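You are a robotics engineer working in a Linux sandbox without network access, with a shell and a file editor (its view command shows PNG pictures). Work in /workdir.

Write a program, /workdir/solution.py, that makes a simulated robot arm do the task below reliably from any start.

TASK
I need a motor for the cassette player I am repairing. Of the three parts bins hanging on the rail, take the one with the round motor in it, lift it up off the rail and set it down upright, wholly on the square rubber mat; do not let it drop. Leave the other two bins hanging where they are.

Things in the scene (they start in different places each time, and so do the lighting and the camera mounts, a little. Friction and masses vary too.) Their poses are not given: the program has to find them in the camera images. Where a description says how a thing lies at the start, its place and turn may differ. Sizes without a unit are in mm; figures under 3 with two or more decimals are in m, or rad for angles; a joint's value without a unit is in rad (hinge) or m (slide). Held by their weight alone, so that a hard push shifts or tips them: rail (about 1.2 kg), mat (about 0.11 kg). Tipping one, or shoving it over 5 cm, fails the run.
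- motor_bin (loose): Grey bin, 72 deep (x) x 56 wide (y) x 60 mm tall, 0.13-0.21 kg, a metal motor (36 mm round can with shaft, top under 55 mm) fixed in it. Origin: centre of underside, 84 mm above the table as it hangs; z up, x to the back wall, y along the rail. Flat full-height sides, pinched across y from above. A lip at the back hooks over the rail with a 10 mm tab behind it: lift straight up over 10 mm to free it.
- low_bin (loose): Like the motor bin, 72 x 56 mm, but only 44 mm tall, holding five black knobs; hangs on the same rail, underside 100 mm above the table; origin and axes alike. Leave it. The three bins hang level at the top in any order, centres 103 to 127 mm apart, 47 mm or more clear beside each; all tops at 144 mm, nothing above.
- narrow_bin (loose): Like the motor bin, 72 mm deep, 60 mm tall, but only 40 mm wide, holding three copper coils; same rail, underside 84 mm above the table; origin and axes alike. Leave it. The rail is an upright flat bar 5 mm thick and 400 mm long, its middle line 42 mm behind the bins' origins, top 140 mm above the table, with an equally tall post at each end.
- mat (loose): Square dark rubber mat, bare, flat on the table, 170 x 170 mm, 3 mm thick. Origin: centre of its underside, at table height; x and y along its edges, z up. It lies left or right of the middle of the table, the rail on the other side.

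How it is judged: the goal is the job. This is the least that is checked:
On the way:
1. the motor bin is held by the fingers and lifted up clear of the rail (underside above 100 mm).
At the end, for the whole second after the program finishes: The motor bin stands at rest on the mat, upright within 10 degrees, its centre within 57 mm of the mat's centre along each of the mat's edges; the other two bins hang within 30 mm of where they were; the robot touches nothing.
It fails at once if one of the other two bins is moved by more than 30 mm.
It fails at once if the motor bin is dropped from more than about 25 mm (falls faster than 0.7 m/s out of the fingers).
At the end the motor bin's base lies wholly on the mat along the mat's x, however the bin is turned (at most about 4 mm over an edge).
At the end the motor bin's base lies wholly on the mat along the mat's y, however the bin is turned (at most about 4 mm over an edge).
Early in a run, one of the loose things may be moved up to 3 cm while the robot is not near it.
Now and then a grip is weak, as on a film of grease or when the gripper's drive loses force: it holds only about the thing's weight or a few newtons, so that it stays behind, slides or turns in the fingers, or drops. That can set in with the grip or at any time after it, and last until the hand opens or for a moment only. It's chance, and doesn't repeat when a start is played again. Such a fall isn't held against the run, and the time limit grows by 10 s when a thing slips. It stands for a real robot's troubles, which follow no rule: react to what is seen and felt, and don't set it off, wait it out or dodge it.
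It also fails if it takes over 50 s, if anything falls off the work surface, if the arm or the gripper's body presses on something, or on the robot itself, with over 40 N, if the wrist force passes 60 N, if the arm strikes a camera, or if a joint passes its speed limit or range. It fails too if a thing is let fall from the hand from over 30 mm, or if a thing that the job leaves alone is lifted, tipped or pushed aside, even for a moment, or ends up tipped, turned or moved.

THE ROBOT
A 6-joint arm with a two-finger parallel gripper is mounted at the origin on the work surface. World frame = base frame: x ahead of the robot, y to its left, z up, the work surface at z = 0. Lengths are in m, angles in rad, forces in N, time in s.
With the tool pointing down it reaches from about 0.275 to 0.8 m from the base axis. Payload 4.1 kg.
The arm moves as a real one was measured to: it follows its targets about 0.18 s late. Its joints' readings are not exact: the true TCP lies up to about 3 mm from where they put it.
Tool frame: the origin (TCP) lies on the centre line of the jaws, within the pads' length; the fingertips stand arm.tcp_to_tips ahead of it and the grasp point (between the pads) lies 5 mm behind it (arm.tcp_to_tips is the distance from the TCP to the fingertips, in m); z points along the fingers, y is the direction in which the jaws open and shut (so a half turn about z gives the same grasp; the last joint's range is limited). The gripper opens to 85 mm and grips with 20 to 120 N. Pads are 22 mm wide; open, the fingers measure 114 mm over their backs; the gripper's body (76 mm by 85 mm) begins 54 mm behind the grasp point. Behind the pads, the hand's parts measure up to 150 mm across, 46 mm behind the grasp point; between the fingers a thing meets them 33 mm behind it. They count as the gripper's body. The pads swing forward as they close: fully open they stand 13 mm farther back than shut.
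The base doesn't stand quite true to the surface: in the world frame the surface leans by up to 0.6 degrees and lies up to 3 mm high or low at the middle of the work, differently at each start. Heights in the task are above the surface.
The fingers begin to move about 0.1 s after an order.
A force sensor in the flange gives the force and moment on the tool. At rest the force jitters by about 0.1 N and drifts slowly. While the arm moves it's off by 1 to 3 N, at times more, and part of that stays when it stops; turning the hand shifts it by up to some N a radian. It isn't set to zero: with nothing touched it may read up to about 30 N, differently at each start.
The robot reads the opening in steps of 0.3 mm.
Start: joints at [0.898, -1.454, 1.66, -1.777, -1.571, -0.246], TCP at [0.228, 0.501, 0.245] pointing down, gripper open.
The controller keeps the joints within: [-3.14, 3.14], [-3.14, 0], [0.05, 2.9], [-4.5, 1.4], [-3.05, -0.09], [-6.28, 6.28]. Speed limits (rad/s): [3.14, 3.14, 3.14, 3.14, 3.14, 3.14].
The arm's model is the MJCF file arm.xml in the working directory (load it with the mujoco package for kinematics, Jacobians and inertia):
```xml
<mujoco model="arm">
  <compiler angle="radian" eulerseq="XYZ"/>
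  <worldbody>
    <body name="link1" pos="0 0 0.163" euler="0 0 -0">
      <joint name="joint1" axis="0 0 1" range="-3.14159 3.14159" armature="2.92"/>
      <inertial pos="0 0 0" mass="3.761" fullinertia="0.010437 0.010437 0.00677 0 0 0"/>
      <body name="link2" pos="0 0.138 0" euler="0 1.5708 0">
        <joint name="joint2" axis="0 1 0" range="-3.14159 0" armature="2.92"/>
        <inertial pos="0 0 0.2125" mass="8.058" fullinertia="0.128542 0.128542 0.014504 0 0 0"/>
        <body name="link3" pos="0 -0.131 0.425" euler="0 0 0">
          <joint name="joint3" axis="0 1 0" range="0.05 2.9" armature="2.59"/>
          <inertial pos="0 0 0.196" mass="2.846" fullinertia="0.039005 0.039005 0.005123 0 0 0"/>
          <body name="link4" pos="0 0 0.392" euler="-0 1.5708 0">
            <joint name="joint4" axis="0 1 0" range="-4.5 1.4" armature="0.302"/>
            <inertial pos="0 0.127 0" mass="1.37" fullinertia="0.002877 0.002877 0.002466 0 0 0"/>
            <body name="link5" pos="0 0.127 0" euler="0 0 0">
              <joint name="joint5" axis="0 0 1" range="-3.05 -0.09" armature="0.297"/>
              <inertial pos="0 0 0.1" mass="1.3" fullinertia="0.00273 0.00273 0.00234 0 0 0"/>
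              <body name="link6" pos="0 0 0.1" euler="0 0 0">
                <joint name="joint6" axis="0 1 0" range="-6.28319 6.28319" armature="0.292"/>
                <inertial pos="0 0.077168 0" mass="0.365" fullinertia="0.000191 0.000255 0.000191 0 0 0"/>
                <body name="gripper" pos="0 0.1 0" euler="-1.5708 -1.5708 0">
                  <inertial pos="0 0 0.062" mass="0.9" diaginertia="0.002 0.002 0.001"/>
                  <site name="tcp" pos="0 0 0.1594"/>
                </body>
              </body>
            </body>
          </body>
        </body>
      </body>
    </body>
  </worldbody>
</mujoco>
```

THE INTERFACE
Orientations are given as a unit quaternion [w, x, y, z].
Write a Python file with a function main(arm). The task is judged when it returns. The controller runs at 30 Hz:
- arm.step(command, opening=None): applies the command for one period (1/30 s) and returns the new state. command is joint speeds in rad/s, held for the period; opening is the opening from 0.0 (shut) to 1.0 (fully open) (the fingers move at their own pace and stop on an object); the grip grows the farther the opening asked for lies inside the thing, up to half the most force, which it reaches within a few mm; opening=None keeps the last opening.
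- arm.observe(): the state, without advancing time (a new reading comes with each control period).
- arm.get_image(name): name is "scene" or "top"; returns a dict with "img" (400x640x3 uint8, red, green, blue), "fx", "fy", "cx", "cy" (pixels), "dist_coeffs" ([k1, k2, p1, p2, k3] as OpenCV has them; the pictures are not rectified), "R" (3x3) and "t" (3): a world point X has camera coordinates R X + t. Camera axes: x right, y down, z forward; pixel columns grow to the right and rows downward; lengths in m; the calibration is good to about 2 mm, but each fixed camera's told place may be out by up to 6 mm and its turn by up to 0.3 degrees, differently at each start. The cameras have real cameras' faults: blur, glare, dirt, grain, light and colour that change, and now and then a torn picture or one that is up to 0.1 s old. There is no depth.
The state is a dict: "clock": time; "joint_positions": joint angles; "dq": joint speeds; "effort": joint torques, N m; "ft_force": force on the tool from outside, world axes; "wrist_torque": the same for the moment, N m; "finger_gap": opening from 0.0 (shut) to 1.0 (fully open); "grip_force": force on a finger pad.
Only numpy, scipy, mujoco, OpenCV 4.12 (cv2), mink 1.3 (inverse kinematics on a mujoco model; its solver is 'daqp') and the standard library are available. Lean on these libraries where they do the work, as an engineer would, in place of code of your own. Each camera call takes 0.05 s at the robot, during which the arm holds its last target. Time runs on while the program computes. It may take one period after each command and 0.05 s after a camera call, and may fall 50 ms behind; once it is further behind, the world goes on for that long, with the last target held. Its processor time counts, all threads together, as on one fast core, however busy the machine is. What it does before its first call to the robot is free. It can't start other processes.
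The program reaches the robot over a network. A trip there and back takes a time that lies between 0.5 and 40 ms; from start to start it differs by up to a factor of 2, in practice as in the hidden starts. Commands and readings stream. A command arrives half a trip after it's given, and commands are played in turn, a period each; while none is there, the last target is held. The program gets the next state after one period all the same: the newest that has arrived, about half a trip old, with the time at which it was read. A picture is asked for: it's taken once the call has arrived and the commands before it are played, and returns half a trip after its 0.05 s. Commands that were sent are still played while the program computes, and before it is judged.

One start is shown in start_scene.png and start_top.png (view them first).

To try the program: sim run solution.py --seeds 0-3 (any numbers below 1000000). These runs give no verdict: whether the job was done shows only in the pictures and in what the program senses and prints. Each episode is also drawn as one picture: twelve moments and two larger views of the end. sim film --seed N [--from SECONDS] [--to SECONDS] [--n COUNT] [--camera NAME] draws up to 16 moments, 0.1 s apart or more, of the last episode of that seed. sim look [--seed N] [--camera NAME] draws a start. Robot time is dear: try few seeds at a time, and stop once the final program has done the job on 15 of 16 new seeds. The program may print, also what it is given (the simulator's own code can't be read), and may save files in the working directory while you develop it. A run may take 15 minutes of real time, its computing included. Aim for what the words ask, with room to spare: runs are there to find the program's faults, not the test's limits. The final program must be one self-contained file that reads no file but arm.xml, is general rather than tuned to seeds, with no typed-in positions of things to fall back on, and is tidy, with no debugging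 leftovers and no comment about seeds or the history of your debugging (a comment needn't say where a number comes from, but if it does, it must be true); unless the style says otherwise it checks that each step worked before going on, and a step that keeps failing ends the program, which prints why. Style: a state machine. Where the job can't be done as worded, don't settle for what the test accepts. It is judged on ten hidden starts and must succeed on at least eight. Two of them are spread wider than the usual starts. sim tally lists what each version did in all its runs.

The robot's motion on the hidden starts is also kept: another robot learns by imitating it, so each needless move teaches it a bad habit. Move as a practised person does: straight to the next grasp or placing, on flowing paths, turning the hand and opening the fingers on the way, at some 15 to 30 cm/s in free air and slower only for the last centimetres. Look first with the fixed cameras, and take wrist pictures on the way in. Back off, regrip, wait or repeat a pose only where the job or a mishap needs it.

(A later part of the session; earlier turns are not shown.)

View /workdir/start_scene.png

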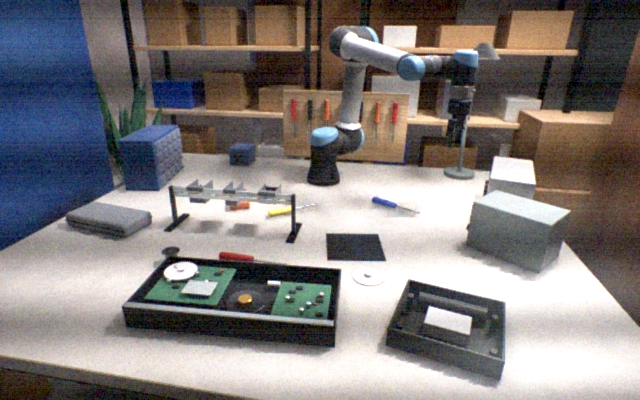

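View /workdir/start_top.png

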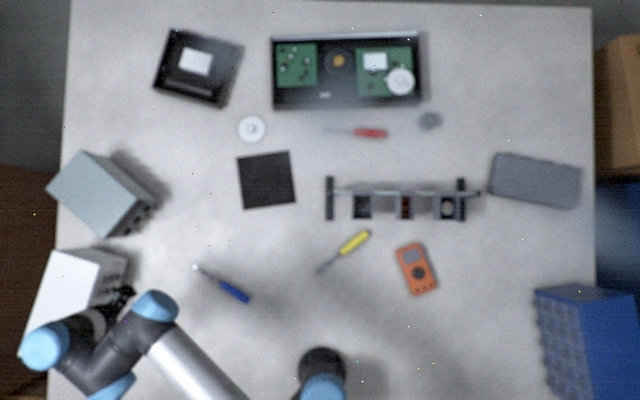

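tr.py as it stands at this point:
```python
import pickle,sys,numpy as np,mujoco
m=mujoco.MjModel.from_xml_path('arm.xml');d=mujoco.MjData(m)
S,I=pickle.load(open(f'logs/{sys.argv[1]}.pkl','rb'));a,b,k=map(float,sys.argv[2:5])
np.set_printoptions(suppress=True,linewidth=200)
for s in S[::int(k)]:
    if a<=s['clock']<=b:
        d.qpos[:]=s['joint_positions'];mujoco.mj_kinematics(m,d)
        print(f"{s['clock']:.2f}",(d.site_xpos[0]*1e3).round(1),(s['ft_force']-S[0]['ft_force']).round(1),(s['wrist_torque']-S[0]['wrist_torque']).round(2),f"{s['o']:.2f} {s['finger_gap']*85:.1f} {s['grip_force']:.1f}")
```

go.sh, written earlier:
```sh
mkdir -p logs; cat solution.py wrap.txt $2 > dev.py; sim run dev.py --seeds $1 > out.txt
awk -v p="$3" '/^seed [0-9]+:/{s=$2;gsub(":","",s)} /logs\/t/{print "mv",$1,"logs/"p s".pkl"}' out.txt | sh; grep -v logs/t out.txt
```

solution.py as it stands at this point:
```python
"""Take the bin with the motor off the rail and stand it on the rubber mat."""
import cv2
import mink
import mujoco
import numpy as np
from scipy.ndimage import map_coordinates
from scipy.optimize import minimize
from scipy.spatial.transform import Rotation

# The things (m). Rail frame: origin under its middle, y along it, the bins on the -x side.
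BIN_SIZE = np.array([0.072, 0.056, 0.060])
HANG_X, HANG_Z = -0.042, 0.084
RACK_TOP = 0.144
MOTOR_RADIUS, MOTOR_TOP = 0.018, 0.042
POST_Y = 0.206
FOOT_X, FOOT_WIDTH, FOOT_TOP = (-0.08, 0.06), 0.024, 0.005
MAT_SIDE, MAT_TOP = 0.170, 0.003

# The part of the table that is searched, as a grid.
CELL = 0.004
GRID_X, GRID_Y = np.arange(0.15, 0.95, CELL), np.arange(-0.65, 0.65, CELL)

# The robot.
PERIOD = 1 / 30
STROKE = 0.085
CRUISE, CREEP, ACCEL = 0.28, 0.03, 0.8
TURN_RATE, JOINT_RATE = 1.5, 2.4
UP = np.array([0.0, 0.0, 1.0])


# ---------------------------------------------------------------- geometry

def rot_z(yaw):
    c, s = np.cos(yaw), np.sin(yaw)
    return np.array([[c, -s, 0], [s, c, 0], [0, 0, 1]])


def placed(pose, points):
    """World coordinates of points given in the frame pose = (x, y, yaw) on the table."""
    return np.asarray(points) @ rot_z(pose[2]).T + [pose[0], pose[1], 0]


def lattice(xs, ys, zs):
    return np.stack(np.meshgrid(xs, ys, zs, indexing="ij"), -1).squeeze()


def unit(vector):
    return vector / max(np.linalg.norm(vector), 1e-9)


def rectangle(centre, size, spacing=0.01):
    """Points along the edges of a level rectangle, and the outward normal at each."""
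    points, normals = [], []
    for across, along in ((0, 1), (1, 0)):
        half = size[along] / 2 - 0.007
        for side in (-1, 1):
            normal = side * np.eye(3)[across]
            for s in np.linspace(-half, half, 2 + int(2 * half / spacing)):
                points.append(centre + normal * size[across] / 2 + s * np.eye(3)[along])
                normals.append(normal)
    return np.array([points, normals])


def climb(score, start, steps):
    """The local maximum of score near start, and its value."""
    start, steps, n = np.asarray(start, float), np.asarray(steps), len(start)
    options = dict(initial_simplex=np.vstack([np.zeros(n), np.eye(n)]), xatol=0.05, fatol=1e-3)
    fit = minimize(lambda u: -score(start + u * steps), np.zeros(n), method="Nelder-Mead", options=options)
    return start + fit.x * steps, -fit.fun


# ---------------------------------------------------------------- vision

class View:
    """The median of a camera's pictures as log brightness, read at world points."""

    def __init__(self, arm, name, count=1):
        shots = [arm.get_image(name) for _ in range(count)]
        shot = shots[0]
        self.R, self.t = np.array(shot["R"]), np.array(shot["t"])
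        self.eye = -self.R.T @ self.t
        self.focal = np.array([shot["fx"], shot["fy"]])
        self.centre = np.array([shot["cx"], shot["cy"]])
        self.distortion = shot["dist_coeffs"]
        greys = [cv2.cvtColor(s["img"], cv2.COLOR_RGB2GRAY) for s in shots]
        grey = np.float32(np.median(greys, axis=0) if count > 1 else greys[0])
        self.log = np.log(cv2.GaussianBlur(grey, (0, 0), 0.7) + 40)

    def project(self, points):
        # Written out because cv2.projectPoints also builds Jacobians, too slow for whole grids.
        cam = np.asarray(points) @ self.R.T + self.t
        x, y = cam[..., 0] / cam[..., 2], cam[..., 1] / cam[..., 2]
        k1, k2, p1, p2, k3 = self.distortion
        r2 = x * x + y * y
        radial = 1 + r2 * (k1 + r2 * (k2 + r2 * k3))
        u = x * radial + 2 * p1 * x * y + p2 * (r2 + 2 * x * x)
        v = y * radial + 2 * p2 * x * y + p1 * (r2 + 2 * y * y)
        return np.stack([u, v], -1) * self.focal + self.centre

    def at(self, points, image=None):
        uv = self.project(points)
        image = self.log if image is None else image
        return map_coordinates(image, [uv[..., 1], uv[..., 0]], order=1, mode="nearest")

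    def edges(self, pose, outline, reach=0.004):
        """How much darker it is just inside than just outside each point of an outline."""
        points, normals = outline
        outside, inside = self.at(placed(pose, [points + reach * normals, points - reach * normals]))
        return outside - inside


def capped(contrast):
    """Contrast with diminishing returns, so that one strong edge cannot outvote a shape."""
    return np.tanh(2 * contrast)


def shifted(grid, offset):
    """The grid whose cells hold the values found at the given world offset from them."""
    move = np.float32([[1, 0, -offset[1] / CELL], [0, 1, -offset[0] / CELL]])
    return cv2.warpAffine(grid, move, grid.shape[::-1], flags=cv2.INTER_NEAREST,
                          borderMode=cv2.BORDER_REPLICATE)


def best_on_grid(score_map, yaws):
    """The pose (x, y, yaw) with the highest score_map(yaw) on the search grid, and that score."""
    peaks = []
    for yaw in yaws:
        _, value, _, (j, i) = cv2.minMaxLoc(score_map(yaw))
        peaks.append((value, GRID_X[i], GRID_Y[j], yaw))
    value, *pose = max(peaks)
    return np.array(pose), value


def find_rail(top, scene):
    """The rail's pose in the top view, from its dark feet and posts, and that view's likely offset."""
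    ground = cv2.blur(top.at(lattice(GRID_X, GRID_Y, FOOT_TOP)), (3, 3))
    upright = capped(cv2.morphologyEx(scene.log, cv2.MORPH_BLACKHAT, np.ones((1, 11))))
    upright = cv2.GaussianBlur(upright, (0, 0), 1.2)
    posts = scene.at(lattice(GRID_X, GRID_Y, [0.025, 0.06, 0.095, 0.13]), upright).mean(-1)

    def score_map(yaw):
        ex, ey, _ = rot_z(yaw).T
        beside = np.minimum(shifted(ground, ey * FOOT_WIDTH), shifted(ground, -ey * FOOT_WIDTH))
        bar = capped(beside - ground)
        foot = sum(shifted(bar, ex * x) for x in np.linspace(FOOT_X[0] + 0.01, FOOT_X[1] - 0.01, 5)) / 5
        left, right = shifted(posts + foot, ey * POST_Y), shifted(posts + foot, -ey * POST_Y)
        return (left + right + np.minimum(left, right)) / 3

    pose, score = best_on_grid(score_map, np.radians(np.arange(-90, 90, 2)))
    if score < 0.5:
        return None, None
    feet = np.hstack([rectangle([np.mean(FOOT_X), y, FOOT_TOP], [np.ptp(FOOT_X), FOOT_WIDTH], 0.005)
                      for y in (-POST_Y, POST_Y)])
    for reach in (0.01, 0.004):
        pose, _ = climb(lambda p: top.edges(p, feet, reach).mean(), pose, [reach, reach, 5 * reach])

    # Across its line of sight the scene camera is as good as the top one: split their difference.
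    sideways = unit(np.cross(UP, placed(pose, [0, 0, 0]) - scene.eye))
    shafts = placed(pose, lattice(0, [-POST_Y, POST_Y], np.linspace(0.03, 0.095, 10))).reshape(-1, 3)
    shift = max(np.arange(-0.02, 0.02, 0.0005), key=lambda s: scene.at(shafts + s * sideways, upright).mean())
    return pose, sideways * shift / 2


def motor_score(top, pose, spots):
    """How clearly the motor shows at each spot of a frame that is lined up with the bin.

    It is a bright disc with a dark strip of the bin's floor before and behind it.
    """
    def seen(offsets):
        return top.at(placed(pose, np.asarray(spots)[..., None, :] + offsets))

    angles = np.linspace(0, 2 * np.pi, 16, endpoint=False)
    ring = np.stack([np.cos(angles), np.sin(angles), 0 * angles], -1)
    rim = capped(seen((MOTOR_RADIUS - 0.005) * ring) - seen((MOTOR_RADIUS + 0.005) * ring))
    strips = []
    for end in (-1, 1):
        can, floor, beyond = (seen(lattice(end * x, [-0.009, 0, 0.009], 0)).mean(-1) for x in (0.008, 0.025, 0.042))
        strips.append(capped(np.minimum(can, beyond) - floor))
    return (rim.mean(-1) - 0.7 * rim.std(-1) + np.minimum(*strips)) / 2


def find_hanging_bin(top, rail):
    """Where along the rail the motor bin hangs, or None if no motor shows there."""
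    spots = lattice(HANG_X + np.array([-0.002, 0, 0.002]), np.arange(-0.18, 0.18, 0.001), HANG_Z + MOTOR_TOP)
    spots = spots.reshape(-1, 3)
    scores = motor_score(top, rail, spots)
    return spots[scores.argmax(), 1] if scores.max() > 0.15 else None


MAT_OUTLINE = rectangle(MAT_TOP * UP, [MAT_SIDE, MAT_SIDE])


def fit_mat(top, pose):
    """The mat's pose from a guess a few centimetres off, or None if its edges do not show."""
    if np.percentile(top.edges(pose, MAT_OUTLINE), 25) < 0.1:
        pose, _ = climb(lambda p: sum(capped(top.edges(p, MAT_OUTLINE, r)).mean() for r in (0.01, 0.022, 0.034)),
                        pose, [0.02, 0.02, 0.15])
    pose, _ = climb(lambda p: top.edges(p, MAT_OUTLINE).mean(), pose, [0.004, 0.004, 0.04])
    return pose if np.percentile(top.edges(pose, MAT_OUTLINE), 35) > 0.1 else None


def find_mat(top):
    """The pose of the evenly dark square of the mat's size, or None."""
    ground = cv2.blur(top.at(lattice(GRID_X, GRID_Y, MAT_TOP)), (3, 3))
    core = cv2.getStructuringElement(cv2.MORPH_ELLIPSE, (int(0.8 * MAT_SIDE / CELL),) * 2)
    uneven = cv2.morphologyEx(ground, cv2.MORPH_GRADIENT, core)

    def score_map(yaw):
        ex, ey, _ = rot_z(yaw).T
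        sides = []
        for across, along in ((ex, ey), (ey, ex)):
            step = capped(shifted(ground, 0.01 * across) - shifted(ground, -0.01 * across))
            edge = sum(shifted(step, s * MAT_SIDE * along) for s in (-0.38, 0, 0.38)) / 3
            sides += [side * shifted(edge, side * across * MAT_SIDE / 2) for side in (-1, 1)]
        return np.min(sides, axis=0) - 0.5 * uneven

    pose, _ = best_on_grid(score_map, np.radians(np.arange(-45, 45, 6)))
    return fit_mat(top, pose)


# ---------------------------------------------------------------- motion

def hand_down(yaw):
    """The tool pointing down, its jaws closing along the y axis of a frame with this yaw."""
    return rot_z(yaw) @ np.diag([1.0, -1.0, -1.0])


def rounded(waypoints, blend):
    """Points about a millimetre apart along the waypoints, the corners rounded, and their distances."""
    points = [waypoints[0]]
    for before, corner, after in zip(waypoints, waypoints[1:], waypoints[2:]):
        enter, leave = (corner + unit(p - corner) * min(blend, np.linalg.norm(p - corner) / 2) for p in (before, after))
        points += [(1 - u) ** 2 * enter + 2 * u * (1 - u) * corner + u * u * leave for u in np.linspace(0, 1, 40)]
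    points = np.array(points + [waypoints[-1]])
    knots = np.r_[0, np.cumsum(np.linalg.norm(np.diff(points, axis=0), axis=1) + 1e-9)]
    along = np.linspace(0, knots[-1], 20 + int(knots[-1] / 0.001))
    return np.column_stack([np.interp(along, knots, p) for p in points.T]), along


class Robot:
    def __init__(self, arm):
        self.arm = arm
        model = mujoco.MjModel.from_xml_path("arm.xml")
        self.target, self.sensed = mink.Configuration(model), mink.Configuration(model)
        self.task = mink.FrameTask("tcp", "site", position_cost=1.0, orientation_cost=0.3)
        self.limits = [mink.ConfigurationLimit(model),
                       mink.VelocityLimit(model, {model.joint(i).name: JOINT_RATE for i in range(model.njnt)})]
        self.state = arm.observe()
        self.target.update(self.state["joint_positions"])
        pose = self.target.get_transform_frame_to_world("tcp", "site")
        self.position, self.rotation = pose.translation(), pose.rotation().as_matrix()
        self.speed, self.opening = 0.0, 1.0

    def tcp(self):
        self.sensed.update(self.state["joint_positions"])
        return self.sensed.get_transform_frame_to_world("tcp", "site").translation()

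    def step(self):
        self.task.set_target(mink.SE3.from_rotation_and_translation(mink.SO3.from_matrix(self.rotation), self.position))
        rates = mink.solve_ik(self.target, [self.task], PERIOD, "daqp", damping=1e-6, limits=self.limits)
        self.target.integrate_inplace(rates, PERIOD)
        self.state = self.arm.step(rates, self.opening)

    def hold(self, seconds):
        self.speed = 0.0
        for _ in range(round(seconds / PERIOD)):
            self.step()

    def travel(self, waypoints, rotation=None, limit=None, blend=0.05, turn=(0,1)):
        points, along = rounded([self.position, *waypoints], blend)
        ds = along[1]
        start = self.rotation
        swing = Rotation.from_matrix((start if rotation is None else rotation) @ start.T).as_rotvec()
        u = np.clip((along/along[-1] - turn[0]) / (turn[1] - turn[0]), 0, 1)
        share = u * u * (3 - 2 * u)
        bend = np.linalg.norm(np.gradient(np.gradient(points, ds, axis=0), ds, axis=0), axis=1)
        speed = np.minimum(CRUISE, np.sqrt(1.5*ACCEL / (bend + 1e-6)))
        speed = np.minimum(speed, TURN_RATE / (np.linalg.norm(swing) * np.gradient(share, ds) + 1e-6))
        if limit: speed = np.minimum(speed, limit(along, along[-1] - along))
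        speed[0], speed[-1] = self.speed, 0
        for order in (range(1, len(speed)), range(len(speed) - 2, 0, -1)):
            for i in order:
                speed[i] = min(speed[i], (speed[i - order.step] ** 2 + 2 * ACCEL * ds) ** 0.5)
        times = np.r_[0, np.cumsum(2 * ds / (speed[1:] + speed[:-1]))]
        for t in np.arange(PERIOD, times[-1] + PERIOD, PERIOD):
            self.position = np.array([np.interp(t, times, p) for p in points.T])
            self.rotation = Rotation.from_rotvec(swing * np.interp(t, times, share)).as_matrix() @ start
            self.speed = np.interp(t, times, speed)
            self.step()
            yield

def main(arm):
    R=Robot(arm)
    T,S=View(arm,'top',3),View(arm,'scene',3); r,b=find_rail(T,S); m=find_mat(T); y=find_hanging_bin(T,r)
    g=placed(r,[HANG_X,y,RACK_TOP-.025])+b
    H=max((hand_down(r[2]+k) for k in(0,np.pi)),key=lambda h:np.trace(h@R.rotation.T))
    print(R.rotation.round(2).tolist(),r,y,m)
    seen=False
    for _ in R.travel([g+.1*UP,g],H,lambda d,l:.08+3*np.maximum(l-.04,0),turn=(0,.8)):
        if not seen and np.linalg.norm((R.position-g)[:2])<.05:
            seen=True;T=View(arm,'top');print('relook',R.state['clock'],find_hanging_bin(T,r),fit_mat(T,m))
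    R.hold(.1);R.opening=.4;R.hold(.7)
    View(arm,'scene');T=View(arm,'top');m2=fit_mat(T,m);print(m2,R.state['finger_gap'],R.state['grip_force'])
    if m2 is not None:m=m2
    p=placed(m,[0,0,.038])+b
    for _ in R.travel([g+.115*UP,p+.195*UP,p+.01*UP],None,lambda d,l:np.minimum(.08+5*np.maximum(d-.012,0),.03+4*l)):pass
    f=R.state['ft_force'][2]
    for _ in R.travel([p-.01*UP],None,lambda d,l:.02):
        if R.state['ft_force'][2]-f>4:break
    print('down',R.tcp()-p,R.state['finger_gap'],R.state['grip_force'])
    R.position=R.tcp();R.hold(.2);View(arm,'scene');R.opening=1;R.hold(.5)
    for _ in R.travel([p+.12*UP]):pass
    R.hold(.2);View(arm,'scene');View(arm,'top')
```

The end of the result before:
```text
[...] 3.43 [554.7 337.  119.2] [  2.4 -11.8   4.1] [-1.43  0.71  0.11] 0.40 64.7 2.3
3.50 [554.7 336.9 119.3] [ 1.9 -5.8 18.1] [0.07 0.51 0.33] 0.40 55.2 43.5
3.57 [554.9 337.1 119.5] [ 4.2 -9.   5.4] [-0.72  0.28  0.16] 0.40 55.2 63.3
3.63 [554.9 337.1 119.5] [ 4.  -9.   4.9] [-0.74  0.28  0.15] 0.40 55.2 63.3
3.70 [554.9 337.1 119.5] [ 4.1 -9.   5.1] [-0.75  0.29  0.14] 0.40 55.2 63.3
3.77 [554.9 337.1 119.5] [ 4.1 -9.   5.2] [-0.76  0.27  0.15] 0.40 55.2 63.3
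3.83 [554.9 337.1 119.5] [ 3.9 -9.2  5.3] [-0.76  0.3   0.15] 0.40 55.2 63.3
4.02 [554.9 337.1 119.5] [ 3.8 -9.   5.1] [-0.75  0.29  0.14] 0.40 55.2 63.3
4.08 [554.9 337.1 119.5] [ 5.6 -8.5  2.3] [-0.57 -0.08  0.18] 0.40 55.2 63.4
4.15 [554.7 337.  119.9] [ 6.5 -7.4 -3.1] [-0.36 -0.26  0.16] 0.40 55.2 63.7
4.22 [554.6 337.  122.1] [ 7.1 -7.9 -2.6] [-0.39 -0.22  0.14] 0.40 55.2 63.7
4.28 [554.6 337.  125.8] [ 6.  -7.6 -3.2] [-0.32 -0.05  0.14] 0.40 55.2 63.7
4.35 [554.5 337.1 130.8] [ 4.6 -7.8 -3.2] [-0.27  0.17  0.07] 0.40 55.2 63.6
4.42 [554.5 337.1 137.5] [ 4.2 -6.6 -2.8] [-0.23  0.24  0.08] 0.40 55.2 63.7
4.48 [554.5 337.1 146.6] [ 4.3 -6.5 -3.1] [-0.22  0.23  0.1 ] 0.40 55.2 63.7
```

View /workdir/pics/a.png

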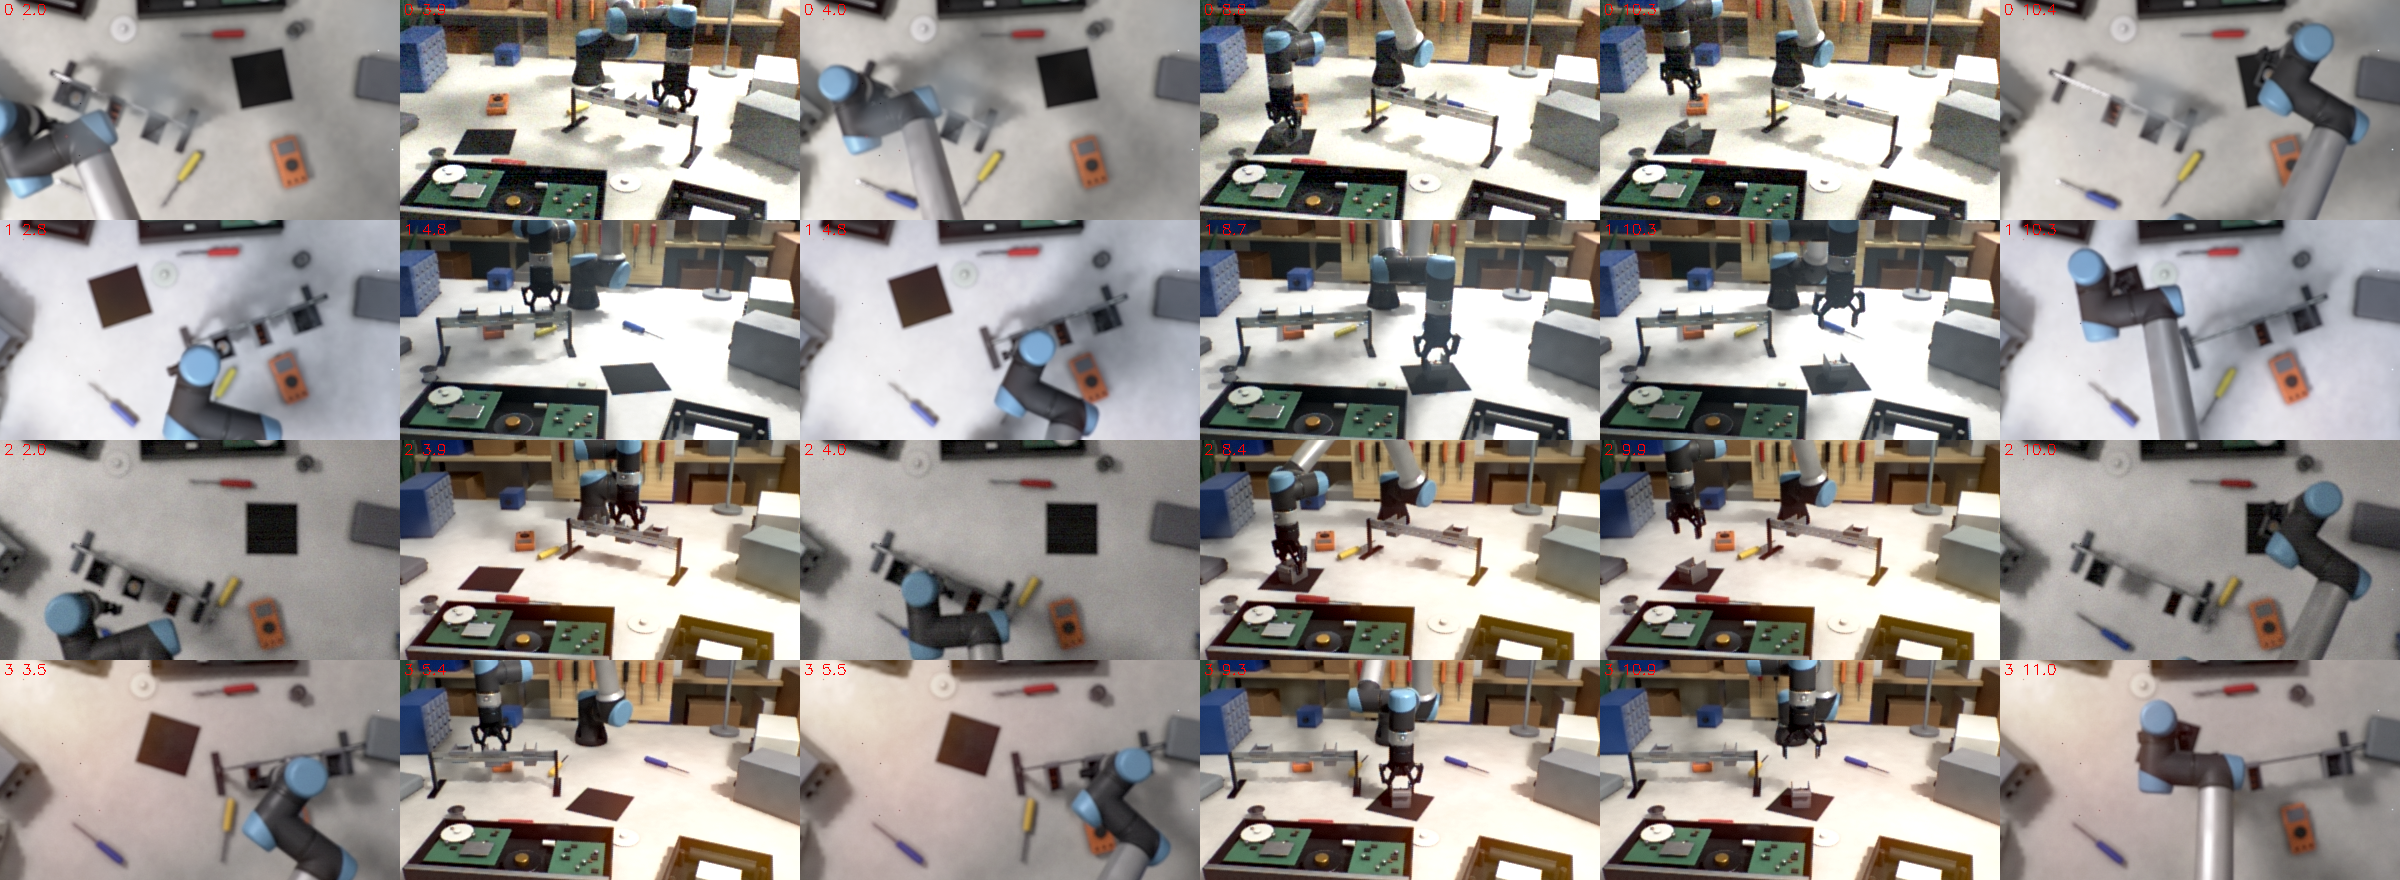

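```bash
cd /workdir; python tr.py 1 2.5 3.1 1 | cut -c1-30
python - <<'E'
v=open('vision.txt').read()
v=v.replace("top.edges(p, MAT_OUTLINE).mean(), pose","top.edges(p, MAT_OUTLINE, 0.008).mean(), pose").replace("scores.max() > 0.15","scores.max() > 0.36")
open('vision.txt','w').write(v)
m=open('motion.txt').read()
m=m[:m.index('    def travel')]+'''    def halt(self):
        """Stop where the arm is, which is some way behind its target."""
        self.position, self.speed = self.tcp(), 0.0

    def push(self):
        """The upward force on the tool, offset included."""
        return self.state["ft_force"][2]

    def gap(self):
        return self.state["finger_gap"] * STROKE

    def nearest_grip(self, yaw):
        """Of the two equal grips on a bin with this yaw, the one that takes less turning."""
        return max(hand_down(yaw), hand_down(yaw + np.pi), key=lambda r: np.trace(r @ self.rotation.T))

    def travel(self, waypoints, rotation=None, limit=None, turn=(0.0, 0.0)):
        """Flow through the waypoints, yielding the distance left after each period.

        limit(gone, left) caps the speed. The hand turns to rotation on the way,
        except over the first turn[0] and the last turn[1] metres.
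        """
        points, gone = rounded([self.position, *waypoints])
        ds, left = gone[1], gone[-1] - gone
        start = self.rotation
        swing = Rotation.from_matrix((start if rotation is None else rotation) @ start.T).as_rotvec()
        u = np.interp(gone, [min(turn[0], 0.4 * gone[-1]), max(gone[-1] - turn[1], 0.6 * gone[-1])], [0, 1])
        turned = u * u * (3 - 2 * u)

        bend = np.linalg.norm(np.gradient(np.gradient(points, ds, axis=0), ds, axis=0), axis=1)
        speed = np.minimum(CRUISE, np.sqrt(SIDE_ACCEL / (bend + 1e-6)))
        speed = np.minimum(speed, TURN_RATE / (np.linalg.norm(swing) * np.gradient(turned, ds) + 1e-6))
        if limit:
            speed = np.minimum(speed, limit(gone, left))
        speed[0], speed[-1] = self.speed, 0.0
        for order in (range(1, len(speed)), range(len(speed) - 2, 0, -1)):
            for i in order:
                speed[i] = min(speed[i], (speed[i - order.step] ** 2 + 2 * ACCEL * ds) ** 0.5)
        times = np.r_[0, np.cumsum(2 * ds / (speed[1:] + speed[:-1]))]

        for t in np.arange(PERIOD, times[-1] + PERIOD, PERIOD):
            self.position = np.array([np.interp(t, times, p) for p in points.T])
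            self.rotation = Rotation.from_rotvec(swing * np.interp(t, times, turned)).as_matrix() @ start
            self.speed = np.interp(t, times, speed)
            self.step()
            yield np.interp(t, times, left)

    def move(self, *args, **kwargs):
        for _ in self.travel(*args, **kwargs):
            pass

    def touches(self, force):
        """Whether the upward force has just risen by this much above its recent level."""
        return self.pushes[-1] - np.median(self.pushes) > force

'''
m=m.replace('''    def push(self):
        """The upward force on the tool, offset included."""
        return self.state["ft_force"][2]

''','')
m=m.replace("def rounded(waypoints, blend)","def rounded(waypoints)").replace("min(blend,","min(BLEND,")
m=m.replace("0.0, 1.0\n","0.0, 1.0\n        self.pushes = deque(maxlen=15)\n").replace("self.arm.step(rates, self.opening)\n","self.arm.step(rates, self.opening)\n        self.pushes.append(self.state[\"ft_force\"][2])\n")
open('motion.txt','w').write(m)
v=v.replace('import cv2\n','from collections import deque\n\nimport cv2\n').replace("CRUISE, CREEP, ACCEL = 0.28, 0.03, 0.8","CRUISE, ACCEL, SIDE_ACCEL, BLEND = 0.28, 0.8, 1.2, 0.05")
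open('vision.txt','w').write(v)
E
cat > job.txt <<'E'

def main(arm):
    R=Robot(arm)
    T,S=View(arm,'top',3),View(arm,'scene',3); r,b=find_rail(T,S); m=find_mat(T); y=find_hanging_bin(T,r)
    g=placed(r,[HANG_X,y,RACK_TOP-.025])+b
    seen=False
    for left in R.travel([g+.1*UP,g],R.nearest_grip(r[2]),lambda d,l:.06+4*np.maximum(l-.04,0),turn=(0,.08)):
        if not seen and left<.22:
            seen=True;T=View(arm,'top');print('relook',R.state['clock'],round((find_hanging_bin(T,r) or 9)-y,3))
        if left<.05 and R.touches(4): print('BUMP')
    R.hold(.1);R.opening=.4;R.hold(.5)
    View(arm,'scene');T=View(arm,'top');m2=fit_mat(T,m);print(None if m2 is None else (m2-m).round(3),round(R.gap(),4),round(R.state['grip_force']))
    if m2 is not None:m=m2
    p=placed(m,[0,0,.038])+b;F=[]
    for left in R.travel([g+.115*UP,p+.195*UP,p-.012*UP],None,lambda d,l:np.minimum(.08+5*np.maximum(d-.012,0),np.interp(l,[.016,.044,.09],[.015,.04,.28]))):
        F.append(R.state['grip_force'])
        if R.gap()<.048: print('LOST',R.state['clock'],R.tcp());break
        if left<.05 and R.touches(3):break
    print('down',(R.tcp()-p).round(4),round(R.gap(),4),round(min(F)))
    R.halt();R.opening=1;R.hold(.4);q=R.position.copy();q[2]=.21
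    R.move([q+.001*UP,q-.15*unit(q*[1,1,0])])
    R.hold(.1);View(arm,'scene');View(arm,'top')
E
cat vision.txt motion.txt job.txt > solution.py; sh go.sh 4-15 | grep -v -e drawn -e printed | sed 's/peaks.*: {//'
```

```text
2.50 [398.8  83.7 226.2] [-2.7
2.53 [402.3  75.1 225.9] [-3.5
2.57 [405.8  66.5 225.5] [-3.1
2.60 [409.3  57.8 225.1] [-3.6
2.63 [412.8  49.2 224.7] [-3.2
2.67 [416.4  40.6 224.3] [-3.3
2.70 [419.9  31.9 223.9] [-3.4
2.73 [423.4  23.3 223.5] [-3.8
2.77 [426.9  14.7 223.2] [-4.1
2.87 [436.9 -10.1 222. ] [-2.6
2.90 [439.2 -16.4 221.6] [-3.8
2.93 [441.4 -22.  221.1] [-4.2
2.97 [443.8 -27.8 220.4] [-4.2
3.00 [446.2 -33.8 219.2] [-4.3
3.03 [448.7 -39.8 217.4] [-2.6
3.07 [451.1 -45.6 214.8] [-3.9
3.10 [453.3 -51.  211.5] [-3.5
seed 4: ran (12.41 s, 0.22 s of it while the program computed)
  'wrist_N': 11.71, 'joint_speed': 0.27}
    relook 1.7833 0.0
    [ 0.018 -0.009 -0.003] 0.0552 63
    down [-0.0001  0.0001  0.0024] 0.0552 63
seed 5: ran (13.79 s, 0.18 s of it while the program computed)
  'wrist_N': 26.27, 'joint_speed': 0.24}
    relook 3.4583 -0.001
    [-0.026  0.012  0.003] 0.055 63
    down [ 0.0001 -0.      0.0053] 0.055 63
seed 6: ran (12.62 s, 0.21 s of it while the program computed)
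  'wrist_N': 5.41, 'joint_speed': 0.21}
    relook 1.575 0.0
    [ 0.023 -0.003  0.002] 0.0552 63
    down [-0.0001  0.0001 -0.0002] 0.0555 35
seed 7: ran (12.77 s, 0.23 s of it while the program computed)
  'wrist_N': 25.54, 'joint_speed': 0.5}
    relook 2.825 -0.001
    [-0.014 -0.007  0.003] 0.055 62
    down [ 0.     -0.0001  0.0056] 0.055 62
seed 8: ran (12.1 s, 0.15 s of it while the program computed)
  'wrist_N': 12.6, 'joint_speed': 0.33}
    relook 1.025 0.0
    [0.015 0.003 0.001] 0.0552 63
    down [-0.0001  0.0001  0.0015] 0.055 63
seed 9: ran (11.72 s, 0.25 s of it while the program computed)
  'wrist_N': 7.76, 'joint_speed': 0.56}
    relook 1.9917 0.0
    [ 0.018  0.008 -0.   ] 0.0552 62
    down [ 0.     -0.0001  0.0009] 0.0552 53
seed 10: ran (14.72 s, 0.15 s of it while the program computed)
  'wrist_N': 21.77, 'joint_speed': 0.31}
    relook 3.5417 0.0
    [ 0.007 -0.02  -0.   ] 0.0552 62
    down [ 0.     -0.      0.0031] 0.0552 62
seed 11: ran (11.63 s, 0.23 s of it while the program computed)
  'wrist_N': 27.79, 'joint_speed': 0.51}
    relook 2.0333 0.0
    [-0.009  0.026 -0.003] 0.055 62
    down [ 0.     -0.0001  0.002 ] 0.055 62
seed 12: ran (11.75 s, 0.17 s of it while the program computed)
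  'wrist_N': 18.11, 'joint_speed': 0.23}
    relook 2.15 0.0
    [-0.013  0.009 -0.004] 0.0552 62
    down [-0.0001 -0.      0.0013] 0.0552 62
seed 13: ran (13.38 s, 0.29 s of it while the program computed)
  'wrist_N': 13.78, 'joint_speed': 0.47}
    relook 3.075 0.0
    [-0.006 -0.027 -0.001] 0.055 62
    down [-0.0001 -0.      0.0025] 0.055 62
seed 14: ran (13.44 s, 0.13 s of it while the program computed)
  'wrist_N': 14.54, 'joint_speed': 0.24}
    relook 3.0167 0.0
    [ 0.021 -0.005 -0.002] 0.0552 62
    down [-0.0001 -0.      0.0002] 0.0552 62
seed 15: ran (12.65 s, 0.23 s of it while the program computed)
  'wrist_N': 16.45, 'joint_speed': 0.33}
    relook 1.2917 -0.001
    [0. 0. 0.] 0.0552 63
    down [ 0.      0.     -0.0033] 0.055 63
12 run
```

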